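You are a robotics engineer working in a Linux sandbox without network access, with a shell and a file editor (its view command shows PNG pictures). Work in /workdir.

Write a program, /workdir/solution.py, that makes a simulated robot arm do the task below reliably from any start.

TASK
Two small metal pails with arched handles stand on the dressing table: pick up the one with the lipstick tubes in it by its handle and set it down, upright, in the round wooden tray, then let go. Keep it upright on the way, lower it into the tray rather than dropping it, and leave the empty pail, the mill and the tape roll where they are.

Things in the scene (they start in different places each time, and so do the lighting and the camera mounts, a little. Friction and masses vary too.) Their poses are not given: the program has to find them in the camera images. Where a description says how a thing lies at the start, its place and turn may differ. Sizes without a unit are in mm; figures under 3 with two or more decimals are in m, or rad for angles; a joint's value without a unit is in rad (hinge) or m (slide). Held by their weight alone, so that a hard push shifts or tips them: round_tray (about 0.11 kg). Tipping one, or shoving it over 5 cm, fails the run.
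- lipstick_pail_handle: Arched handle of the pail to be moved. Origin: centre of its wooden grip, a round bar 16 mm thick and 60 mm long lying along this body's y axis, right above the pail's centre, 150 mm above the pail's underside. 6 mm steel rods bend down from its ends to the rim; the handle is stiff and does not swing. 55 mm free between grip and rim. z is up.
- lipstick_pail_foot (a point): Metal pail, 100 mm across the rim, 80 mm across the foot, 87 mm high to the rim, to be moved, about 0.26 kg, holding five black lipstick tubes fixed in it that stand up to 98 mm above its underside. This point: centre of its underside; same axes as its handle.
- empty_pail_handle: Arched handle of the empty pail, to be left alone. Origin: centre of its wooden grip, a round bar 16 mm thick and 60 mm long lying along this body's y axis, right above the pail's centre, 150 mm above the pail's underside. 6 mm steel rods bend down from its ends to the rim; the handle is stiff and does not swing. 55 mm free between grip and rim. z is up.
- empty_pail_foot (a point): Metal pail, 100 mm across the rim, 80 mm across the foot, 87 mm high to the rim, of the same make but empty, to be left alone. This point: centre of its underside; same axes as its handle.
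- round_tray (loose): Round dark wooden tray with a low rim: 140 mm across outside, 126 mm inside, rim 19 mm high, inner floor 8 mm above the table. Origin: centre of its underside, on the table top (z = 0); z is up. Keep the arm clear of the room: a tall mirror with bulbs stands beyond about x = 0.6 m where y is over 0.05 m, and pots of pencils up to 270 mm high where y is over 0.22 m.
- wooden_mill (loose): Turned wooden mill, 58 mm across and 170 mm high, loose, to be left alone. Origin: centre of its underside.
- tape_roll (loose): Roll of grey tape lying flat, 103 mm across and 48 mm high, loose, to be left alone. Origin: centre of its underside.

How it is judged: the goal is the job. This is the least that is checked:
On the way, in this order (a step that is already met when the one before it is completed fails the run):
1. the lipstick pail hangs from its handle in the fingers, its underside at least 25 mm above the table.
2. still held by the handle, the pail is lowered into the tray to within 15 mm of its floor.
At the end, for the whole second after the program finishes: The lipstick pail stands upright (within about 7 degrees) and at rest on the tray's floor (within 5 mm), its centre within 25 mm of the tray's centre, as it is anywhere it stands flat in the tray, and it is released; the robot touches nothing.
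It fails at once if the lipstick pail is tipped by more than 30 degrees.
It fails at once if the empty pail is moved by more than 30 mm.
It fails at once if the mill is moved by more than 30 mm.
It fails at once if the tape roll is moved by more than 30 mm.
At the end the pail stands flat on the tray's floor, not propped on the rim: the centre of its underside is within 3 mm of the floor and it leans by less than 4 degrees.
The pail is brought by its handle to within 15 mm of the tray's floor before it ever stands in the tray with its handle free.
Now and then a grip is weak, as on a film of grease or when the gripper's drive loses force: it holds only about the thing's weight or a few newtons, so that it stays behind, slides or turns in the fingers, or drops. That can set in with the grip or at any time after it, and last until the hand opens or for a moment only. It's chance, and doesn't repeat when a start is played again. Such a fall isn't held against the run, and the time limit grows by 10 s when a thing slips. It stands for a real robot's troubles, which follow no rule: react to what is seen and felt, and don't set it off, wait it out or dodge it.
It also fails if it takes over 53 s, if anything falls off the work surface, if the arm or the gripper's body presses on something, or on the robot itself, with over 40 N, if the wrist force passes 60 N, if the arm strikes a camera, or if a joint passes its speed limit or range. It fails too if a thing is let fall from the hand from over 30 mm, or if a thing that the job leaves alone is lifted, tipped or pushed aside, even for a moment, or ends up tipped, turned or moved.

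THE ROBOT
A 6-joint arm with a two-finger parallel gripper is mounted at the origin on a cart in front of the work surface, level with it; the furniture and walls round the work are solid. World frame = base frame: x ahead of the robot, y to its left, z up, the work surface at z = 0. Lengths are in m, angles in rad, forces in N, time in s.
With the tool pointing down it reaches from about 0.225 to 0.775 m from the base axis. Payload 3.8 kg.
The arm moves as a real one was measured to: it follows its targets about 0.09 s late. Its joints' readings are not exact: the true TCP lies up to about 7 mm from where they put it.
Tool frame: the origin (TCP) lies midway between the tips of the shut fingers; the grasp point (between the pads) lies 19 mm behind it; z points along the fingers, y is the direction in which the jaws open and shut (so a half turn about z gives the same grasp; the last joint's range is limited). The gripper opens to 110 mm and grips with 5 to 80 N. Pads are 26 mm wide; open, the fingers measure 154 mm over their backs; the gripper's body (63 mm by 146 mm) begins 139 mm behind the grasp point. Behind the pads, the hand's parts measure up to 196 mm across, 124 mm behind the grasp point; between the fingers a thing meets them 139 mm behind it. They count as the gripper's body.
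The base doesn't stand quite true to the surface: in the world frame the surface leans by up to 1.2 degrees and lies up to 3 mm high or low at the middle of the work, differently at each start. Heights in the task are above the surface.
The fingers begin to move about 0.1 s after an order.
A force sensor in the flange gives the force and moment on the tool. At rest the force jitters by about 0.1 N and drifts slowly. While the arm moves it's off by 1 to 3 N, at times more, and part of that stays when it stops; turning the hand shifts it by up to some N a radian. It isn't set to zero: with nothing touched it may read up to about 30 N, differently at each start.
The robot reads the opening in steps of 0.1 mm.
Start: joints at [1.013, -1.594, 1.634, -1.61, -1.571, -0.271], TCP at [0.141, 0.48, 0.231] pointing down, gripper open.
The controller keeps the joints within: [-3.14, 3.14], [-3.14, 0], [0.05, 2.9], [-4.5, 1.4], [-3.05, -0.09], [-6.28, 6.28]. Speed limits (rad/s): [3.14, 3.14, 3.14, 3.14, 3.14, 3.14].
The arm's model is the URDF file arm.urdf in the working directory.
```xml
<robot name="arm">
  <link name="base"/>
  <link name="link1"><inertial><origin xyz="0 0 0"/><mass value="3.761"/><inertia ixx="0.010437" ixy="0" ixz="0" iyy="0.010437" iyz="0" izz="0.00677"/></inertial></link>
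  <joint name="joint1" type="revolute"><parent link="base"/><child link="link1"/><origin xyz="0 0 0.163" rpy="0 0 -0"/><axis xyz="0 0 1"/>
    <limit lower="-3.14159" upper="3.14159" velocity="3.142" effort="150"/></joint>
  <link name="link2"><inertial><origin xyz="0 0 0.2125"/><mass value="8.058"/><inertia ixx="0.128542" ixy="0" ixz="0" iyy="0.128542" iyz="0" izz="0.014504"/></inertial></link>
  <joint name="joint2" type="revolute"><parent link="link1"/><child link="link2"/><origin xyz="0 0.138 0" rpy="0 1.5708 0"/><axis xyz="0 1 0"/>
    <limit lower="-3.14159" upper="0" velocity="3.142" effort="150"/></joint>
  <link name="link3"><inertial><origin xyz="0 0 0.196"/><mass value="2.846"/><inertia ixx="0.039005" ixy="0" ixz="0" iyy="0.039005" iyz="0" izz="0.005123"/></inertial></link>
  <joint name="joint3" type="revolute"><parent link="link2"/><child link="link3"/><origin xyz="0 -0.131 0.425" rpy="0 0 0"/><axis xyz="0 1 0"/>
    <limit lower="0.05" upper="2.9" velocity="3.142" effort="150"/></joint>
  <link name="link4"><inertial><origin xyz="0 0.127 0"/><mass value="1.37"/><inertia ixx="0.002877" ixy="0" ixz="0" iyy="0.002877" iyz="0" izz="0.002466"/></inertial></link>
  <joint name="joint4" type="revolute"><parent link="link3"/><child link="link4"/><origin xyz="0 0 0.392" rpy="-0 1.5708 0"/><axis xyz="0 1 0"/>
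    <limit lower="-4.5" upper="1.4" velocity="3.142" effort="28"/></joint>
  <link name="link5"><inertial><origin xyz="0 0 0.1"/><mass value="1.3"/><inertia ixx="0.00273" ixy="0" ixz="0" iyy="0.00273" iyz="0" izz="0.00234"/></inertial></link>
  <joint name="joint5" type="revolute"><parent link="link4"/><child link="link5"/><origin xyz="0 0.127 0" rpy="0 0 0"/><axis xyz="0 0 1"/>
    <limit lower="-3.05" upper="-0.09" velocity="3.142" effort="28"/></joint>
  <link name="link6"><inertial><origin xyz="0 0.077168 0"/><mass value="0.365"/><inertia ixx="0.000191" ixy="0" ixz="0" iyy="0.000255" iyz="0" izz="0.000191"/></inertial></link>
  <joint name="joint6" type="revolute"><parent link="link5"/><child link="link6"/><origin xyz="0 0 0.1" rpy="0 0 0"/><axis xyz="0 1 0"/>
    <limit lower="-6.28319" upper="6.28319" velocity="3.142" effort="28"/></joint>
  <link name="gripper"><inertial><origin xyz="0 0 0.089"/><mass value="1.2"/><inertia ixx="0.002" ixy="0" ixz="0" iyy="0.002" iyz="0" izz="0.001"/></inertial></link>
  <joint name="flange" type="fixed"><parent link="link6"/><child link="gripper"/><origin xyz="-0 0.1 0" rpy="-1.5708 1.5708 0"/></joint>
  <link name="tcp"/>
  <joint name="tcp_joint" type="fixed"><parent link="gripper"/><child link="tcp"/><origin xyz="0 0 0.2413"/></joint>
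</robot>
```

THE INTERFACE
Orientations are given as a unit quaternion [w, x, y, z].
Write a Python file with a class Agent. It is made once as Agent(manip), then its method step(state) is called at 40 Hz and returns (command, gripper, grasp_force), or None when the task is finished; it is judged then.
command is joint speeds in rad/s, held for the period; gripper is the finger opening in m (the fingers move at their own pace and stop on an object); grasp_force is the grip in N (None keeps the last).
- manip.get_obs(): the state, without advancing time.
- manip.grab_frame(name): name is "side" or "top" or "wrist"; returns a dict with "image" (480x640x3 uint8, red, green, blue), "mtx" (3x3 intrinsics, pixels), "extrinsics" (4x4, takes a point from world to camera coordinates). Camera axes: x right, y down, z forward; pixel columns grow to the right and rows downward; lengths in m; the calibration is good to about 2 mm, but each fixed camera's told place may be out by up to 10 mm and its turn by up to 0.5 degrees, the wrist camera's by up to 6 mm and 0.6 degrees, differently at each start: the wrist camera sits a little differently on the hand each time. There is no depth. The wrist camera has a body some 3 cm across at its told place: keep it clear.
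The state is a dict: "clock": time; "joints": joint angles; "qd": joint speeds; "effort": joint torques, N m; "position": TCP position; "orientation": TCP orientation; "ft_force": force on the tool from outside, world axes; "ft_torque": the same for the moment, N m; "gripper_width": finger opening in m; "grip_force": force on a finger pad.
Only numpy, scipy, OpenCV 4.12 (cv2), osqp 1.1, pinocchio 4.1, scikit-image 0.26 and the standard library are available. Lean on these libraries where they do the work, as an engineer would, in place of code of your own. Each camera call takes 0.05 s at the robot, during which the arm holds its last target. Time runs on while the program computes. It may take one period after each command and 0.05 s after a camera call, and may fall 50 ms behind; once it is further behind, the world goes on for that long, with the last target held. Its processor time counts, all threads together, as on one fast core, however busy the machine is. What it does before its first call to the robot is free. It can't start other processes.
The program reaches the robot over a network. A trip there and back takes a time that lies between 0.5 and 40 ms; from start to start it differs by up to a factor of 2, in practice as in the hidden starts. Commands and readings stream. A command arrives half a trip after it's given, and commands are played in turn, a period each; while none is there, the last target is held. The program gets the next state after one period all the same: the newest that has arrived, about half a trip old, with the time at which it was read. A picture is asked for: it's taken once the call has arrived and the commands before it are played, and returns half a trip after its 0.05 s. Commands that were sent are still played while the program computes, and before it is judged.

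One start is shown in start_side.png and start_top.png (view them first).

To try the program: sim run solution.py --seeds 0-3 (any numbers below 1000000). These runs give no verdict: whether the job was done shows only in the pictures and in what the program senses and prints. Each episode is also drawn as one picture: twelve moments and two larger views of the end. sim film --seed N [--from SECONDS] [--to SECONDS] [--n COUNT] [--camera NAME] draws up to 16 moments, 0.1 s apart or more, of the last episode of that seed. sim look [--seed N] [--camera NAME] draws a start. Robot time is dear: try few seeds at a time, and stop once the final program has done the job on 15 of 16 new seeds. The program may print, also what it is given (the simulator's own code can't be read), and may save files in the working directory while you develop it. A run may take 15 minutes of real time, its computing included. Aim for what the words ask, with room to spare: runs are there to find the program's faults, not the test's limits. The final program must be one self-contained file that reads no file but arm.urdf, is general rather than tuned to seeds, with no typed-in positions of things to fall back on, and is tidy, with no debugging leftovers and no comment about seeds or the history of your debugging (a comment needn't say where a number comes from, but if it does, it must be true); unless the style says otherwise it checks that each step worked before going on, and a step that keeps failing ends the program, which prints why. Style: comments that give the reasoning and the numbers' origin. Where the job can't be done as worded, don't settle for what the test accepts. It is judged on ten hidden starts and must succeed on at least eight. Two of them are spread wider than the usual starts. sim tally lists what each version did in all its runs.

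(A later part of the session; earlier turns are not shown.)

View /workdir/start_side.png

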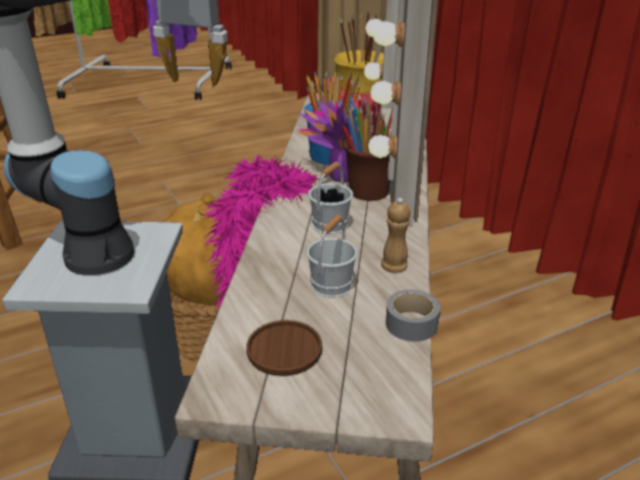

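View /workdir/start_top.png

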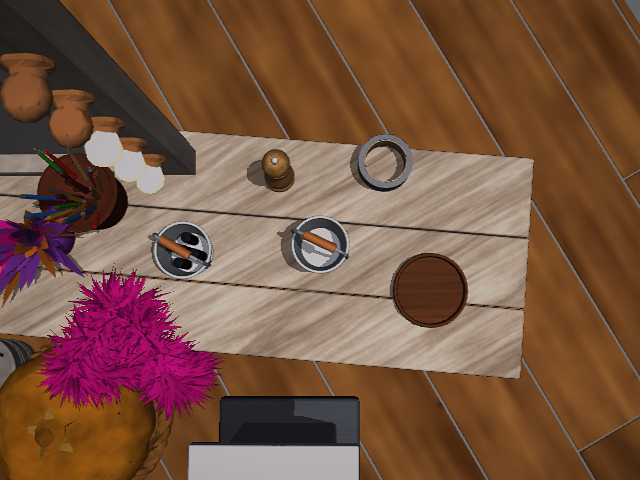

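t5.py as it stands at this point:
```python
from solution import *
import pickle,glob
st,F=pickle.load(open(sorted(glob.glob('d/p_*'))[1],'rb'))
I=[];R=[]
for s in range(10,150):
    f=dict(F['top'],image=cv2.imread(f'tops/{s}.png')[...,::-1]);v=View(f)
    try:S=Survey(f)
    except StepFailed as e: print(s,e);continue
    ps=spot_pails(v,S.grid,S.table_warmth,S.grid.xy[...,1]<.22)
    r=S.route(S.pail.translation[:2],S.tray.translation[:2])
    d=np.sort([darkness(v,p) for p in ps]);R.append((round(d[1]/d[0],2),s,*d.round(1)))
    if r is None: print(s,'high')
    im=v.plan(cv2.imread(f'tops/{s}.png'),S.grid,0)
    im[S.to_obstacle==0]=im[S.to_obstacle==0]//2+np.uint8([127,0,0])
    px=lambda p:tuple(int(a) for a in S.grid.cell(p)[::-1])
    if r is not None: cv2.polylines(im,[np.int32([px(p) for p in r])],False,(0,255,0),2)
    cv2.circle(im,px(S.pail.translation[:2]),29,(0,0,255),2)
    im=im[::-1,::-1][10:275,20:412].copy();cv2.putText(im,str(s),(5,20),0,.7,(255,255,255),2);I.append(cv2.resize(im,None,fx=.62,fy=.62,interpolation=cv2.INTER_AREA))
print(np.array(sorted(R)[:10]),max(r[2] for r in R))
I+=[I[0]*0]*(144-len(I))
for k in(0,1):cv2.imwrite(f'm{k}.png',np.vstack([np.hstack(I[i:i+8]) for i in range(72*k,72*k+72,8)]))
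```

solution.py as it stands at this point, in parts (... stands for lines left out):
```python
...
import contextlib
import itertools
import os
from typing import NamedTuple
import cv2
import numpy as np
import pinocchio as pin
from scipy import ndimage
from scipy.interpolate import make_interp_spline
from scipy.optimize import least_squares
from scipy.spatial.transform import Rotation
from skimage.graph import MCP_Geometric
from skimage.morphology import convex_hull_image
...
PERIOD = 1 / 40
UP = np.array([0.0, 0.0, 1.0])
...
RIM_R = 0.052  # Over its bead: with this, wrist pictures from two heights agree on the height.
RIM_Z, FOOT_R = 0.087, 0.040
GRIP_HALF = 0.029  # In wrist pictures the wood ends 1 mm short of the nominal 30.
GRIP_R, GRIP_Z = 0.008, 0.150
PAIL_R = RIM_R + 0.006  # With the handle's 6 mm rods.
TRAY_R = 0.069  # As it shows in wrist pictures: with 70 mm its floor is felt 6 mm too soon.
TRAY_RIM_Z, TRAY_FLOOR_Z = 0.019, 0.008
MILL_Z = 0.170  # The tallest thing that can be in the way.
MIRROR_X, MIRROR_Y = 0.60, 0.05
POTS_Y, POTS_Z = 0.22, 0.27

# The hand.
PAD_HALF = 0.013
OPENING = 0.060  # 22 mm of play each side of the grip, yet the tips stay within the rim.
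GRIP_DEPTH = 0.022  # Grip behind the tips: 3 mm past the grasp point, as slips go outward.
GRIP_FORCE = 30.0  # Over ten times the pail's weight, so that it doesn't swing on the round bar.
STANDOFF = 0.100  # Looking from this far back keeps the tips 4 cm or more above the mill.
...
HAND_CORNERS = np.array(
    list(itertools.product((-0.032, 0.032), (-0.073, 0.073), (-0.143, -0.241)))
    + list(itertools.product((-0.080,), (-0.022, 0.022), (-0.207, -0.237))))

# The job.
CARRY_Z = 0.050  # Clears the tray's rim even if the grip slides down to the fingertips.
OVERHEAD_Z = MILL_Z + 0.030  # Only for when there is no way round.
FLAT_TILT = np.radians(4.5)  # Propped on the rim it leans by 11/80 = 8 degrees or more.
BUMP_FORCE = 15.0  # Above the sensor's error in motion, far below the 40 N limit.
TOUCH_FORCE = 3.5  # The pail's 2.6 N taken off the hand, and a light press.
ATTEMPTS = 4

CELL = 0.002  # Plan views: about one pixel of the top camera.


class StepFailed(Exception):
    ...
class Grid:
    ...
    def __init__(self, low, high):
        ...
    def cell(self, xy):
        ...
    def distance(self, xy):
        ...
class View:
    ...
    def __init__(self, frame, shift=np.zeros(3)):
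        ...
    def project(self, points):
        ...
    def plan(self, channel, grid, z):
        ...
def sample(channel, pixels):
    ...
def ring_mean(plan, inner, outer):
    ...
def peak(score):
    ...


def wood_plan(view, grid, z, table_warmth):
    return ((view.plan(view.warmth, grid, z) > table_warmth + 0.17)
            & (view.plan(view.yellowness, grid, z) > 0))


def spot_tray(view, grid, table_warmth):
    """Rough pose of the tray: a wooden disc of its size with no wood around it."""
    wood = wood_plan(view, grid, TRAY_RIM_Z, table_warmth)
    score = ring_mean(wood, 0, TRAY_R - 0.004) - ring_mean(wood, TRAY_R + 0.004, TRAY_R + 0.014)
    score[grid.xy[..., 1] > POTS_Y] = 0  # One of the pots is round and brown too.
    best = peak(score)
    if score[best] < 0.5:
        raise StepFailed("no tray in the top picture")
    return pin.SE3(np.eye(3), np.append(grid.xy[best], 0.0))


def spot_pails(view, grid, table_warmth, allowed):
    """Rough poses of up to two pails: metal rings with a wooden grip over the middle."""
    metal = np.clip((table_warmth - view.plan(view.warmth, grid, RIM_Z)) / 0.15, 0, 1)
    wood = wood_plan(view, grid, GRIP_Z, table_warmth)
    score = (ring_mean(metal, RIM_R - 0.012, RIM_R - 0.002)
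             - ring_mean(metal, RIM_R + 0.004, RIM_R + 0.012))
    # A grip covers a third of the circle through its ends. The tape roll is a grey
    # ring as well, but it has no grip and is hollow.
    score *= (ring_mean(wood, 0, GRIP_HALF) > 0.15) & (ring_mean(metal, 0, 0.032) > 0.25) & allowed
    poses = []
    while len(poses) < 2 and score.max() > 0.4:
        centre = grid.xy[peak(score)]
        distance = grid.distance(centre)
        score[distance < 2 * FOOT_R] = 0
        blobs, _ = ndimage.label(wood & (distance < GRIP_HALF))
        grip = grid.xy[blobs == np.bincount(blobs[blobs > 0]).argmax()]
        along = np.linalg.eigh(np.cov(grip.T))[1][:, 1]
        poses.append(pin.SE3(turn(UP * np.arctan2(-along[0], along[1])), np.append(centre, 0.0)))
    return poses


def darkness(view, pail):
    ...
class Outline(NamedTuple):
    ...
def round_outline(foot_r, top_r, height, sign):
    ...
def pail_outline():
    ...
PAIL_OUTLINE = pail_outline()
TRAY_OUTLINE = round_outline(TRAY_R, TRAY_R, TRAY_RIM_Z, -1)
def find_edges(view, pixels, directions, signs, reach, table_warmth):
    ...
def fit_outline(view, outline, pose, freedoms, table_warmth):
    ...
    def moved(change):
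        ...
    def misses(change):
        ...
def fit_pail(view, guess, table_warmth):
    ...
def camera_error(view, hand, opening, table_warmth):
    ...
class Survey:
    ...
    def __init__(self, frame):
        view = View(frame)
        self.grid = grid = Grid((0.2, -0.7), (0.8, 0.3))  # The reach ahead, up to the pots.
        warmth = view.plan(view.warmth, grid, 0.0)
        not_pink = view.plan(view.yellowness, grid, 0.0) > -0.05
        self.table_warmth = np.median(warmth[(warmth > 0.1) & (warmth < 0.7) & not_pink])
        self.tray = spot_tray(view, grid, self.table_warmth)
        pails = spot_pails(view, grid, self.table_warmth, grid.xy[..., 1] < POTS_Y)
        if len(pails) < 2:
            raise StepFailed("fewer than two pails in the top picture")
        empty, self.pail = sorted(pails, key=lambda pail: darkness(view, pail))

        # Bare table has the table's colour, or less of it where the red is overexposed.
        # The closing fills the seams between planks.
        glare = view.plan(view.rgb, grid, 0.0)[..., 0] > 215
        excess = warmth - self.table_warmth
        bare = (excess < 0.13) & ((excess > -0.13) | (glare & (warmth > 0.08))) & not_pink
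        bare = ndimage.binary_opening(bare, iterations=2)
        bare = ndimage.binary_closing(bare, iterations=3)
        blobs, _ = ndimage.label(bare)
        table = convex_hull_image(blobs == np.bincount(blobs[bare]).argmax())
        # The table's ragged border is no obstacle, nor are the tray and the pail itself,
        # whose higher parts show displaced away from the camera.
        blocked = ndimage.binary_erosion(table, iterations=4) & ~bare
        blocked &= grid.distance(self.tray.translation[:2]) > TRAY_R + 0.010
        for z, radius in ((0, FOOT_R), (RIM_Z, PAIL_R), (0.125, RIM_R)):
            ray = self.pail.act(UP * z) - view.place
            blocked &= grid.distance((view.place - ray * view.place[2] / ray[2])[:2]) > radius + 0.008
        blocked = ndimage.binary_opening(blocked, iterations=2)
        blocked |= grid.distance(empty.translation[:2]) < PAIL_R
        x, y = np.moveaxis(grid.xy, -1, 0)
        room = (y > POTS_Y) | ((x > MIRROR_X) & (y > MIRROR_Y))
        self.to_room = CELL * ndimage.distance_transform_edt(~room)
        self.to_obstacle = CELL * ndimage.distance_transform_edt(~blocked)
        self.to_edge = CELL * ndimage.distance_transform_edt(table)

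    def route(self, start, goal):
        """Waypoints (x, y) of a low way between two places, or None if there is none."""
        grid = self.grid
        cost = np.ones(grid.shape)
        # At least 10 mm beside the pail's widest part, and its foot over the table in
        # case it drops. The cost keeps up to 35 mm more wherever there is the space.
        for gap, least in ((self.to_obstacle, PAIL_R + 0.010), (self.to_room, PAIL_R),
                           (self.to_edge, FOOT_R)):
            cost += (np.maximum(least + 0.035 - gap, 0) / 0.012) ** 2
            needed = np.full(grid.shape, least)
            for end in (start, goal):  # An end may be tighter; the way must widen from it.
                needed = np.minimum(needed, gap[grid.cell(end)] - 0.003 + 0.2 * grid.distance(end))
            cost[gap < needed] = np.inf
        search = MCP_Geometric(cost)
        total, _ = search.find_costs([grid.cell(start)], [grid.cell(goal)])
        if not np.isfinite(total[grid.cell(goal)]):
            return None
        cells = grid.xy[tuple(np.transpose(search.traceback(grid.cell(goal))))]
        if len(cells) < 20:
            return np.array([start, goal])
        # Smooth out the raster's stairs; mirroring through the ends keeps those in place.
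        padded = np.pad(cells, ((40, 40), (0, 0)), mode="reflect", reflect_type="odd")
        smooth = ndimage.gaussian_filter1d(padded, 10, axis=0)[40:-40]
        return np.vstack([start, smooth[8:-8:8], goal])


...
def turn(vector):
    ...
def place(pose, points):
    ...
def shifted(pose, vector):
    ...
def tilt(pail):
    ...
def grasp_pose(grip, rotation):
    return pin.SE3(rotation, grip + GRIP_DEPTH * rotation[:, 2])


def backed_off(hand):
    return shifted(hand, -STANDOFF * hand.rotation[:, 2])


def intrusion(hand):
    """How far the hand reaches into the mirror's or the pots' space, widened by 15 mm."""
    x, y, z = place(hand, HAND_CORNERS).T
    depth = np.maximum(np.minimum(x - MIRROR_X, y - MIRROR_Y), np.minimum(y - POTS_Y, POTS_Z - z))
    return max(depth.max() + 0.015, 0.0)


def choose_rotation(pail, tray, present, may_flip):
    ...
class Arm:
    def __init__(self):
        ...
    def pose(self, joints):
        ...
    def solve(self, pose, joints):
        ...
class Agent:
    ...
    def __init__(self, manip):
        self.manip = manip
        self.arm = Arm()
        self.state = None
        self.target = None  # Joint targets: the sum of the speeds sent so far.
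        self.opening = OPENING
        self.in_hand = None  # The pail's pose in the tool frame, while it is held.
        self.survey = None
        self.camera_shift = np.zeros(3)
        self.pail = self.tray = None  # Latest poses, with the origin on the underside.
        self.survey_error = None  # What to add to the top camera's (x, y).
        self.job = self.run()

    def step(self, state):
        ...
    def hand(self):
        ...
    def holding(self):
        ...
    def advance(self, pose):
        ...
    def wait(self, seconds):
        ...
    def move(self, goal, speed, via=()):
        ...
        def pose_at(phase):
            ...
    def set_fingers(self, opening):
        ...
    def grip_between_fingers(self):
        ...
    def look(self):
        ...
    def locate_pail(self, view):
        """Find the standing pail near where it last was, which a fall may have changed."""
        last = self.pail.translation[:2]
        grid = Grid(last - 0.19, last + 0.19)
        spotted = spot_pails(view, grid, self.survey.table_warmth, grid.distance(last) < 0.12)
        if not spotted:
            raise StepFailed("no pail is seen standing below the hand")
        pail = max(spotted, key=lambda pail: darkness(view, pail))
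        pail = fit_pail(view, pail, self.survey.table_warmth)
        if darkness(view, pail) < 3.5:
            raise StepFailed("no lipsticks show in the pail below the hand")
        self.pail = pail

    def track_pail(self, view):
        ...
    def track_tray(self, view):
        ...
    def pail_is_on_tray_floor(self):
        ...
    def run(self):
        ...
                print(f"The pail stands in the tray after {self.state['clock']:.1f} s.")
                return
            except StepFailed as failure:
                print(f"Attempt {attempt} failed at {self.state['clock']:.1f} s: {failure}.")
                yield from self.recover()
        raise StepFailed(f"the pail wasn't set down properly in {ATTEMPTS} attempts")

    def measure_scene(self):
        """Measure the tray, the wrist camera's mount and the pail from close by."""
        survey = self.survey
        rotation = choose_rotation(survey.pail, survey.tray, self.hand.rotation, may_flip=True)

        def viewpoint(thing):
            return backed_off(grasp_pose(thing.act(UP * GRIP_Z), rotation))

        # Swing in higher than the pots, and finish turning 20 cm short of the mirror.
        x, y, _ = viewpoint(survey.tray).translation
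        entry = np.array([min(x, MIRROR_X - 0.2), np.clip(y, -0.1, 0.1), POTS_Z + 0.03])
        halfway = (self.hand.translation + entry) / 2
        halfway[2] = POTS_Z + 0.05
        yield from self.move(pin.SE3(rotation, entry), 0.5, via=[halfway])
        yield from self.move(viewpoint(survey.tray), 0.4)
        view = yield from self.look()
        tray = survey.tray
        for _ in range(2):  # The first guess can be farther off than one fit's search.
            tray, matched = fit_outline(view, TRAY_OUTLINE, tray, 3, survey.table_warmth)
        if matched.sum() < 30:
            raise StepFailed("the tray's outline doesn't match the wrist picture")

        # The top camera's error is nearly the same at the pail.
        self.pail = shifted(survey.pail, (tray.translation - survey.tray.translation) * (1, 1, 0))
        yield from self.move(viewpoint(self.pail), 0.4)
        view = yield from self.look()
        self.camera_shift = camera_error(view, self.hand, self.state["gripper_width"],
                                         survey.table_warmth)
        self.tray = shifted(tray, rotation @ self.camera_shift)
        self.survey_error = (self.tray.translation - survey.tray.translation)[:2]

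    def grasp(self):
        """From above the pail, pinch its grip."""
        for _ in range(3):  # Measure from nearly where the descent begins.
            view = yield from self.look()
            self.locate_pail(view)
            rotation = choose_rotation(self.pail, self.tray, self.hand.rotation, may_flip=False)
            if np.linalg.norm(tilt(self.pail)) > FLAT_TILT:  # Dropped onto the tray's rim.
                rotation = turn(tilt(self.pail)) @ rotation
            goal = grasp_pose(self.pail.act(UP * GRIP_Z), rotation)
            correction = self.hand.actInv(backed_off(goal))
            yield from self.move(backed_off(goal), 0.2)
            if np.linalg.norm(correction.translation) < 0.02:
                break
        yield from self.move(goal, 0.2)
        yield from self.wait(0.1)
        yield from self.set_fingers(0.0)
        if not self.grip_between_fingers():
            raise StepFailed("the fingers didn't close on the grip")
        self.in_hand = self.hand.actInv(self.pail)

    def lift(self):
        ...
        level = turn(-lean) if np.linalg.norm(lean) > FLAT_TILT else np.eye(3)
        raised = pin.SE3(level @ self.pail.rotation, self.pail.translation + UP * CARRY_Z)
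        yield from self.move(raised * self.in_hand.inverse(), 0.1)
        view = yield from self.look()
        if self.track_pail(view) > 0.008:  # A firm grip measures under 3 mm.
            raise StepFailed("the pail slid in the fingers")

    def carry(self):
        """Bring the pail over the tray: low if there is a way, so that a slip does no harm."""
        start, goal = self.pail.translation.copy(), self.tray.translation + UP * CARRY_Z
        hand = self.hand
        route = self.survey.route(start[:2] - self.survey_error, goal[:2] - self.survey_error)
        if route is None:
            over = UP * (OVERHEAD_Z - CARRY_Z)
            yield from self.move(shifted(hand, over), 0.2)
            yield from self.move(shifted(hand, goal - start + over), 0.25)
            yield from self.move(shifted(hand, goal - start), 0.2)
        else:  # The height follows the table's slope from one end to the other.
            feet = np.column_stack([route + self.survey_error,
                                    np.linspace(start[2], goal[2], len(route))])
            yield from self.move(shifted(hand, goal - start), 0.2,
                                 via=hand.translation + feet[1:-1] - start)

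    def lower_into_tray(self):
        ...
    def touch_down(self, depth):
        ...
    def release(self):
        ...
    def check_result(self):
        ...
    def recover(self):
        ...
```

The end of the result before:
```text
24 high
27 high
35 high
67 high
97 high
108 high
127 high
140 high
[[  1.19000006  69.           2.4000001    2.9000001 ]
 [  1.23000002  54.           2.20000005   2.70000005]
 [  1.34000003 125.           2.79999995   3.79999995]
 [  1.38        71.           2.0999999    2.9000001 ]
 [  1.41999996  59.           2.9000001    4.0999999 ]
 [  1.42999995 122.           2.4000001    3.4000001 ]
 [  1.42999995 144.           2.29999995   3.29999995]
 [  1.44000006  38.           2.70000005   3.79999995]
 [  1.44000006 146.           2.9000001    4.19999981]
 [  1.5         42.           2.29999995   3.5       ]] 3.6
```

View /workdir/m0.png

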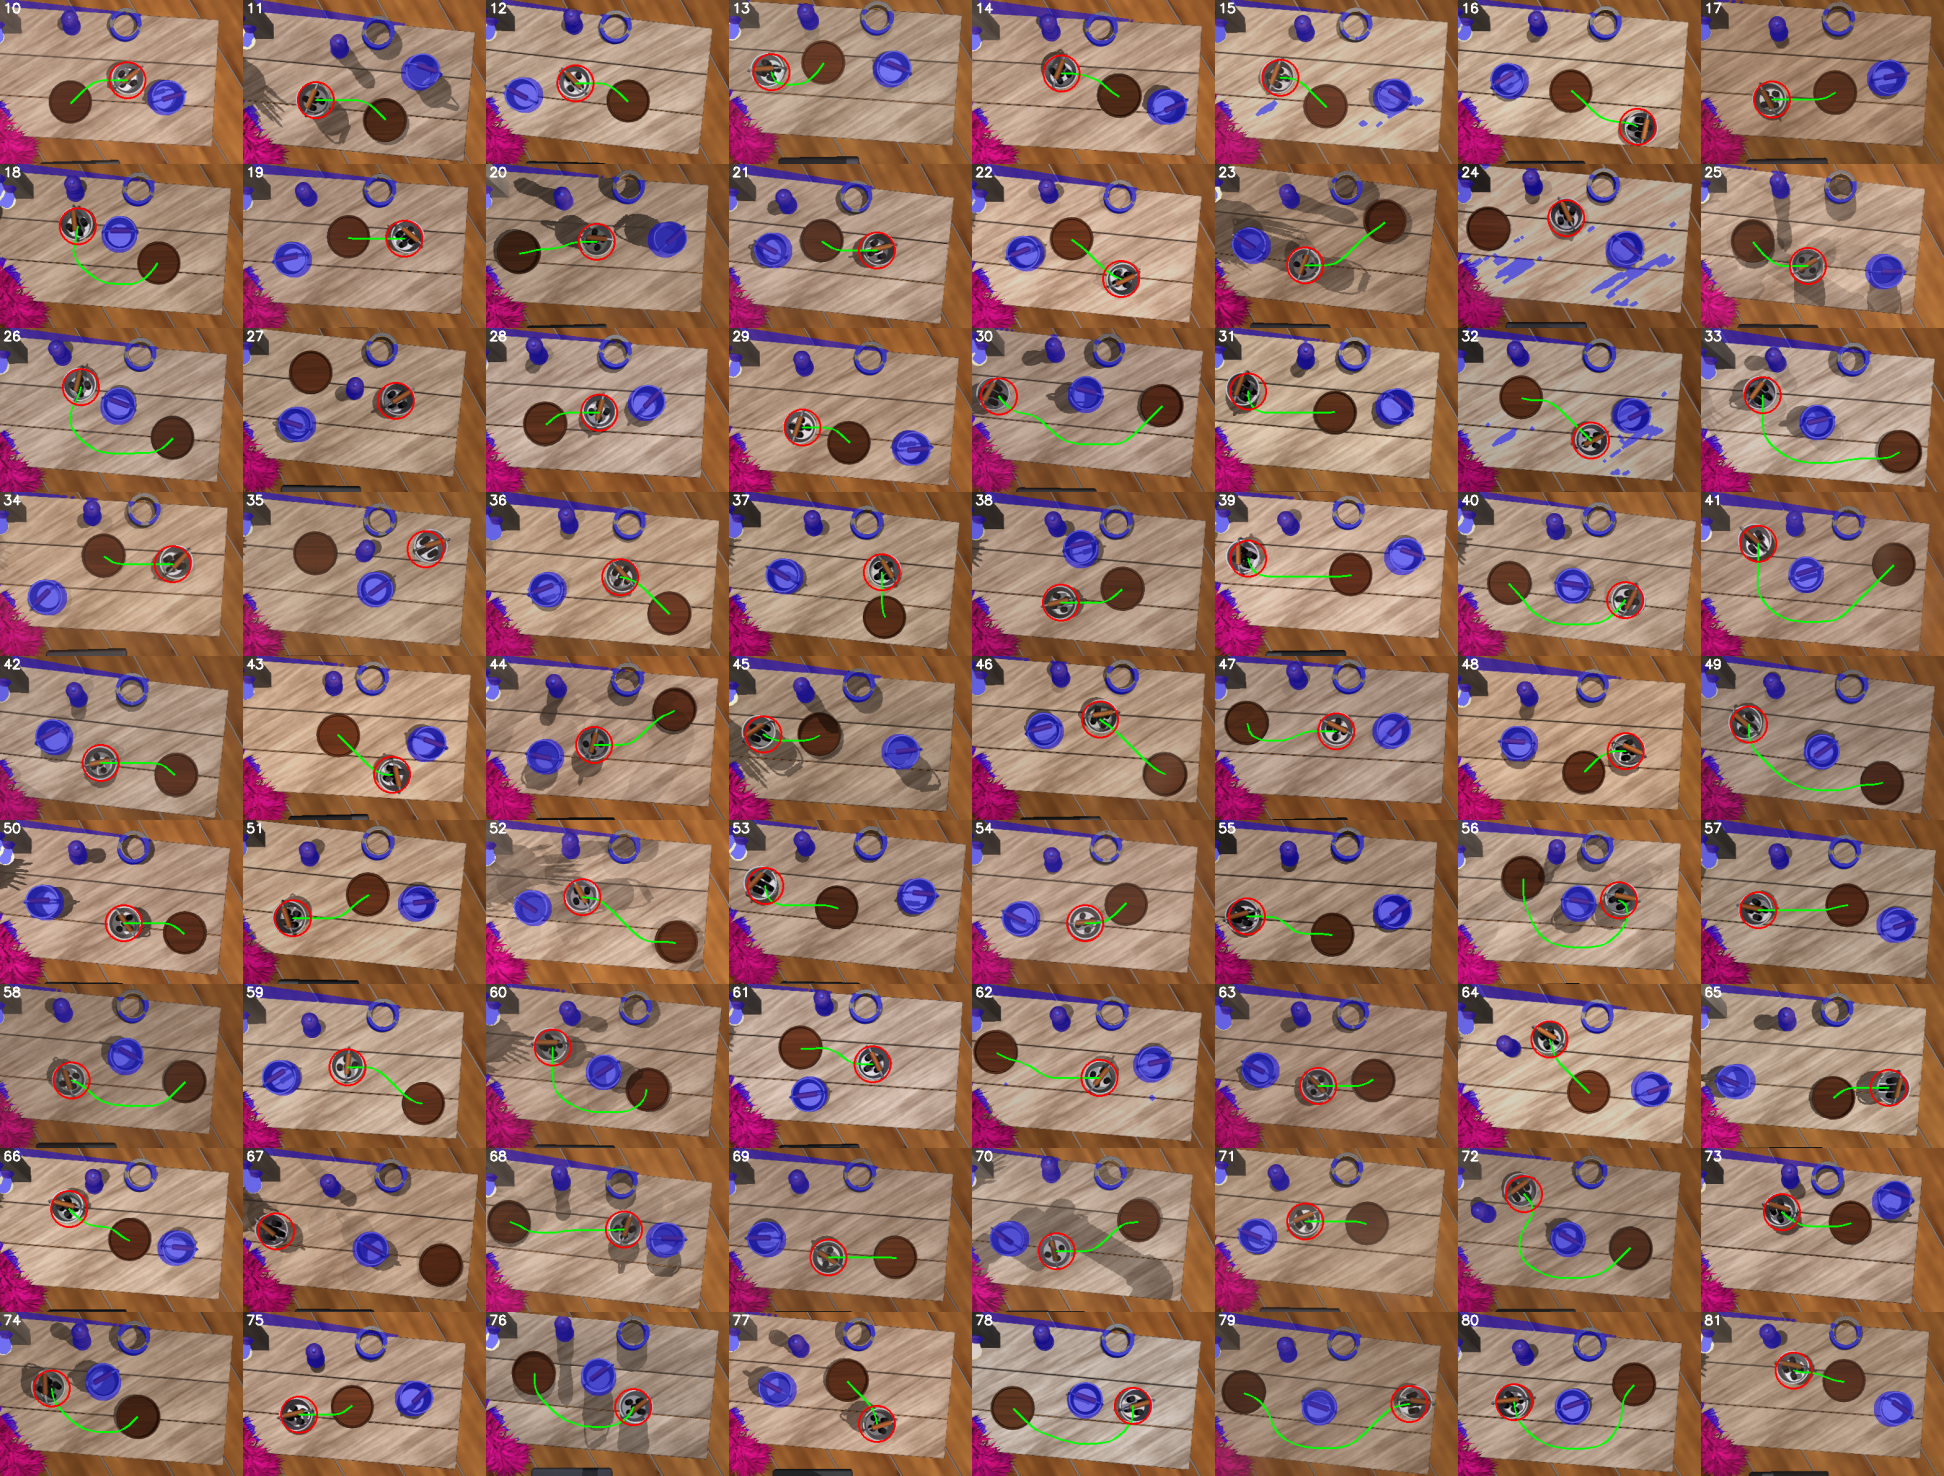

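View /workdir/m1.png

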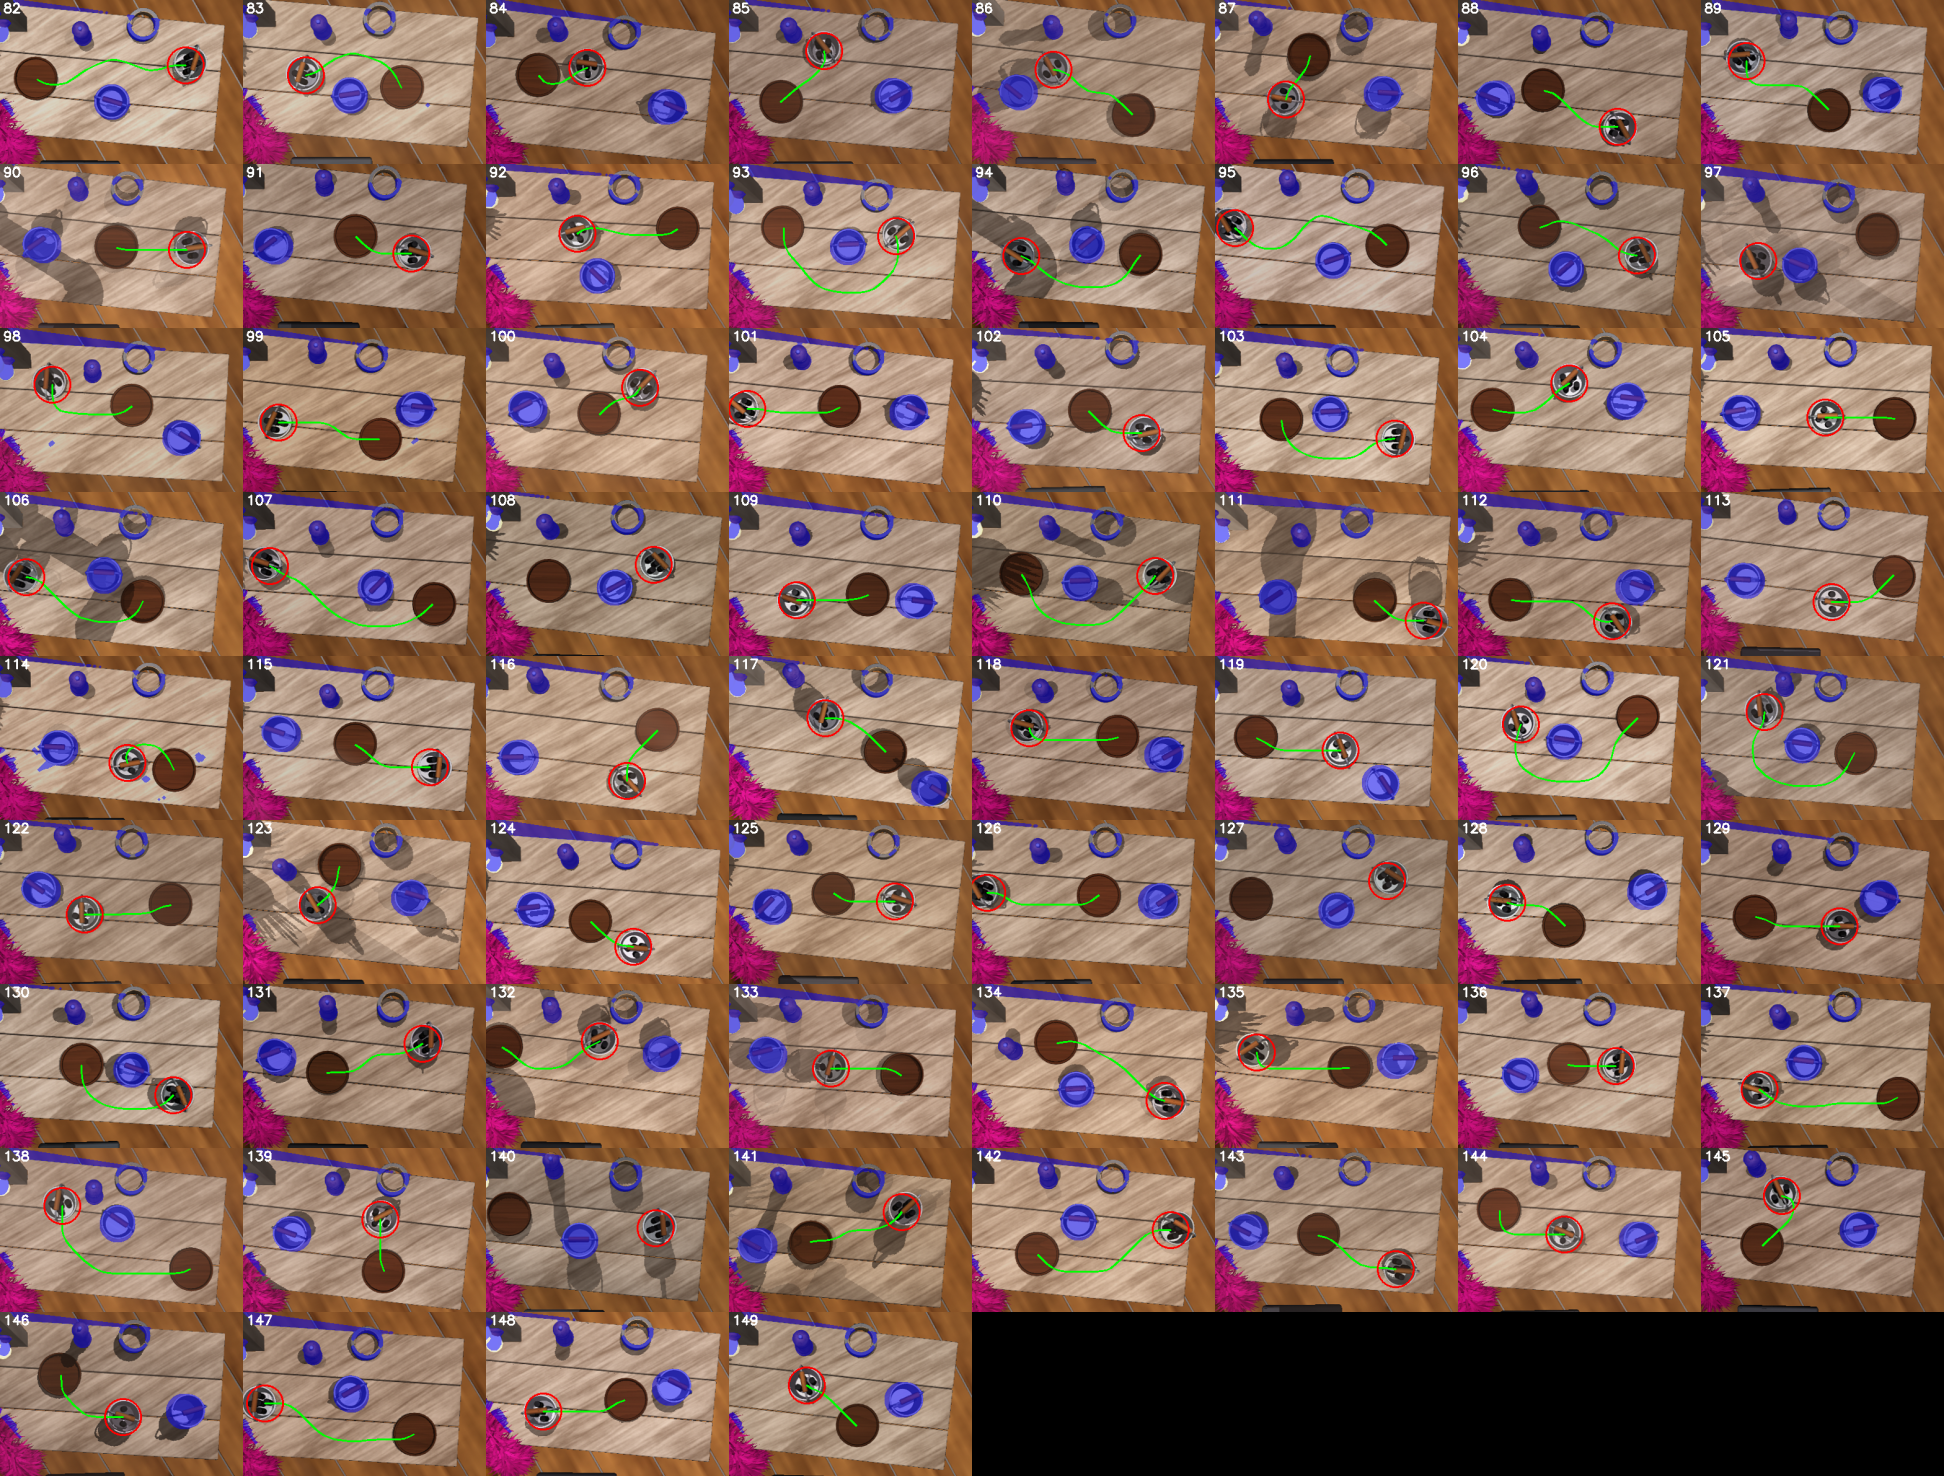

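```bash
cd /workdir; cat > ed3.py <<'E'
s=open('solution.py').read()
def rep(a,b):
    global s
    assert s.count(a)==1,a
    s=s.replace(a,b)
rep("MILL_Z = 0.170","TAPE_R, TAPE_Z = 0.052, 0.048\nMILL_Z = 0.170")
rep("BUMP_FORCE =","LIPSTICK_DARKNESS = 4.0  # From the wrist the lipstick pail measures 7 or more, the empty one 2 to 3.\nBUMP_FORCE =")
rep('''def spot_tray(''','''def grey_plan(view, grid, z, table_warmth):
    """From 0 on the table to 1 on grey things; graded, as glare warms them a little."""
    return np.clip((table_warmth - view.plan(view.warmth, grid, z)) / 0.15, 0, 1)


def spot_tape(view, grid, table_warmth, allowed):
    """The place (x, y) of the tape roll: a hollow grey ring."""
    grey = grey_plan(view, grid, TAPE_Z, table_warmth)
    score = allowed * (ring_mean(grey, TAPE_R - 0.010, TAPE_R - 0.002) - ring_mean(grey, 0, 0.025)
                       - ring_mean(grey, TAPE_R + 0.004, TAPE_R + 0.012))
    if score.max() < 0.2:
        raise StepFailed("no tape roll in the top picture")
    return grid.xy[peak(score)]


def spot_tray(''')
rep("    metal = np.clip((table_warmth - view.plan(view.warmth, grid, RIM_Z)) / 0.15, 0, 1)\n","    metal = grey_plan(view, grid, RIM_Z, table_warmth)\n")
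a=s.index("        pails = spot_pails(view, grid, self.table_warmth");b=s.index("        x, y = np.moveaxis(grid.xy")
s=s[:a]+'''        x, y = np.moveaxis(grid.xy, -1, 0)
        self.pails = spot_pails(view, grid, self.table_warmth, y < POTS_Y)
        if len(self.pails) < 2:
            raise StepFailed("fewer than two pails in the top picture")
        self.pails.sort(key=lambda pail: -darkness(view, pail))  # The likelier one first.
        to_pails = np.minimum(*(grid.distance(pail.translation[:2]) for pail in self.pails))
        tape = spot_tape(view, grid, self.table_warmth, (to_pails > 2 * FOOT_R) & (y < POTS_Y))

        # The table is the largest patch of its colour; the closing fills the planks' seams.
        bare = (abs(warmth - self.table_warmth) < 0.13) & not_pink
        bare = ndimage.binary_closing(ndimage.binary_opening(bare, iterations=2), iterations=3)
        blobs, _ = ndimage.label(bare)
        table = convex_hull_image(blobs == np.bincount(blobs[bare]).argmax())
        # Whatever else is wooden or pink on it is in the way, the mill above all. The tray
        # is not, nor are the grips, which show displaced away from the camera.
        blocked = (warmth > self.table_warmth + 0.13) | ~not_pink
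        blocked &= ndimage.binary_erosion(table, iterations=4)
        blocked &= grid.distance(self.tray.translation[:2]) > TRAY_R + 0.010
        for pail in self.pails:
            ray = pail.act(UP * GRIP_Z) - view.place
            blocked &= grid.distance((view.place - ray * view.place[2] / ray[2])[:2]) > 0.045
        blocked = ndimage.binary_opening(blocked, iterations=2) | (grid.distance(tape) < TAPE_R)
'''+s[b:].split("\n",1)[1]
rep('''    def route(self, start, goal):
''','''    def route(self, start, goal, empty_pail):
''')
rep('''        cost = np.ones(grid.shape)
''','''        to_thing = np.minimum(self.to_obstacle, grid.distance(empty_pail.translation[:2]) - PAIL_R)
        cost = np.ones(grid.shape)
''')
rep("((self.to_obstacle, PAIL_R + 0.010)","((to_thing, PAIL_R + 0.010)")
rep('''        route = self.survey.route(start[:2] - self.survey_error, goal[:2] - self.survey_error)
''','''        route = self.survey.route(start[:2] - self.survey_error, goal[:2] - self.survey_error,
                                  self.empty_pail)
''')
rep('''        self.survey_error = None''','''        self.empty_pail = None  # As the top camera saw it.
        self.survey_error = None''')
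rep('''        pail = max(spotted, key=lambda pail: darkness(view, pail))
        pail = fit_pail(view, pail, self.survey.table_warmth)
        if darkness(view, pail) < 3.5:
            raise StepFailed("no lipsticks show in the pail below the hand")
        self.pail = pail
''','''        pail = max(spotted, key=lambda pail: darkness(view, pail))
        pail = fit_pail(view, pail, self.survey.table_warmth)
        if darkness(view, pail) < LIPSTICK_DARKNESS:
            raise StepFailed("no lipsticks show in the pail below the hand")
        self.pail = pail
''')
a=s.index("    def measure_scene");b=s.index("    def grasp(self)")
s=s[:a]+'''    def measure_scene(self):
        """Measure the tray and the wrist camera's mount, and end above the lipstick pail."""
        survey = self.survey
        # Glare on the lipsticks' tops can mislead the top camera; the wrist sees their sides.
        for pail, self.empty_pail in (survey.pails, survey.pails[::-1]):
            rotation = choose_rotation(pail, survey.tray, self.hand.rotation, may_flip=True)
            yield from self.swing_in(rotation)
            yield from self.move(viewpoint(survey.tray, rotation), 0.4)
            view = yield from self.look()
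            tray = survey.tray
            for _ in range(2):  # The first guess can be farther off than one fit's search.
                tray, matched = fit_outline(view, TRAY_OUTLINE, tray, 3, survey.table_warmth)
            if matched.sum() < 30:
                raise StepFailed("the tray's outline doesn't match the wrist picture")

            # The top camera's error is nearly the same at the pail.
            self.pail = shifted(pail, (tray.translation - survey.tray.translation) * (1, 1, 0))
            yield from self.move(viewpoint(self.pail, rotation), 0.4)
            view = yield from self.look()
            try:
                self.locate_pail(view)
            except StepFailed as failure:
                print(f"Wrong pail? {failure}.")
                continue
            self.camera_shift = camera_error(view, self.hand, self.state["gripper_width"],
                                             survey.table_warmth)
            self.tray = shifted(tray, rotation @ self.camera_shift)
            self.survey_error = (self.tray.translation - survey.tray.translation)[:2]
            return
        raise StepFailed("neither pail is seen to hold the lipsticks")

    def swing_in(self, rotation):
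        """Come in higher than the pots, and do all turning 20 cm short of the mirror."""
        x, y, _ = self.survey.tray.translation
        entry = np.array([min(x, MIRROR_X - 0.2), np.clip(y, -0.1, 0.1), POTS_Z + 0.03])
        if self.hand.translation[0] > entry[0]:
            yield from self.move(pin.SE3(self.hand.rotation, entry), 0.4)
        halfway = (self.hand.translation + entry) / 2
        halfway[2] = POTS_Z + 0.05
        yield from self.move(pin.SE3(rotation, entry), 0.5, via=[halfway])

'''+s[b:]
rep('''def intrusion(''','''def viewpoint(thing, rotation):
    """Where the hand looks from: backed off from a pail standing in the thing's place."""
    return backed_off(grasp_pose(thing.act(UP * GRIP_Z), rotation))


def intrusion(''')
rep("def carry(self):","def carry(self):")
open('solution.py','w').write(s)
E
python ed3.py; cat solution.py dbg_tail.py > dbg.py
sed -i 's/S.pail\./S.pails[0]./g; s/S.tray.translation\[:2\])/S.tray.translation[:2],S.pails[1])/' t5.py
cat >> t5.py <<'E'
T=[]
for s in range(10,150):
    f=dict(F['top'],image=cv2.imread(f'tops/{s}.png')[...,::-1]);v=View(f);S=Survey(f);g=S.grid
    grey=grey_plan(v,g,TAPE_Z,S.table_warmth)
    sc=ring_mean(grey, TAPE_R - 0.010, TAPE_R - 0.002) - ring_mean(grey, 0, 0.025)- ring_mean(grey, TAPE_R + 0.004, TAPE_R + 0.012)
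    sc*=g.xy[...,1]<.22
    for p in S.pails: sc*=g.distance(p.translation[:2])>.08
    c=g.xy[peak(sc)];m=sc.max();sc[g.distance(c)<.06]=0
    w=wood_plan(v,g,TRAY_RIM_Z,S.table_warmth);ts=(ring_mean(w,0,.065)-ring_mean(w,.073,.083))[g.cell(S.tray.translation[:2])]
    me=grey_plan(v,g,RIM_Z,S.table_warmth);ps=min((ring_mean(me,.04,.05)-ring_mean(me,.056,.064))[g.cell(p.translation[:2])] for p in S.pails);pin_=min(ring_mean(me,0,.032)[g.cell(p.translation[:2])] for p in S.pails)
    T.append((m,sc.max(),*c,ts,ps,pin_))
print(np.min(T,0).round(2),np.max(T,0).round(2))
E
python t5.py
```

View /workdir/m0.png

```text
24 high
27 high
32 high
33 high
35 high
39 high
49 high
55 high
67 high
94 high
95 high
97 high
108 high
127 high
140 high
148 high
149 high
[[  1.19000006  69.           2.4000001    2.9000001 ]
 [  1.23000002  54.           2.20000005   2.70000005]
 [  1.34000003 125.           2.79999995   3.79999995]
 [  1.38        71.           2.0999999    2.9000001 ]
 [  1.41999996  59.           2.9000001    4.0999999 ]
 [  1.42999995 122.           2.4000001    3.4000001 ]
 [  1.42999995 144.           2.29999995   3.29999995]
 [  1.44000006  38.           2.70000005   3.79999995]
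 [  1.44000006 146.           2.9000001    4.19999981]
 [  1.5         42.           2.29999995   3.5       ]] 3.6
[ 0.88  0.1   0.66 -0.23  0.97  0.71  0.47] [ 0.97  0.23  0.71 -0.14  1.    0.96  0.7 ]
```

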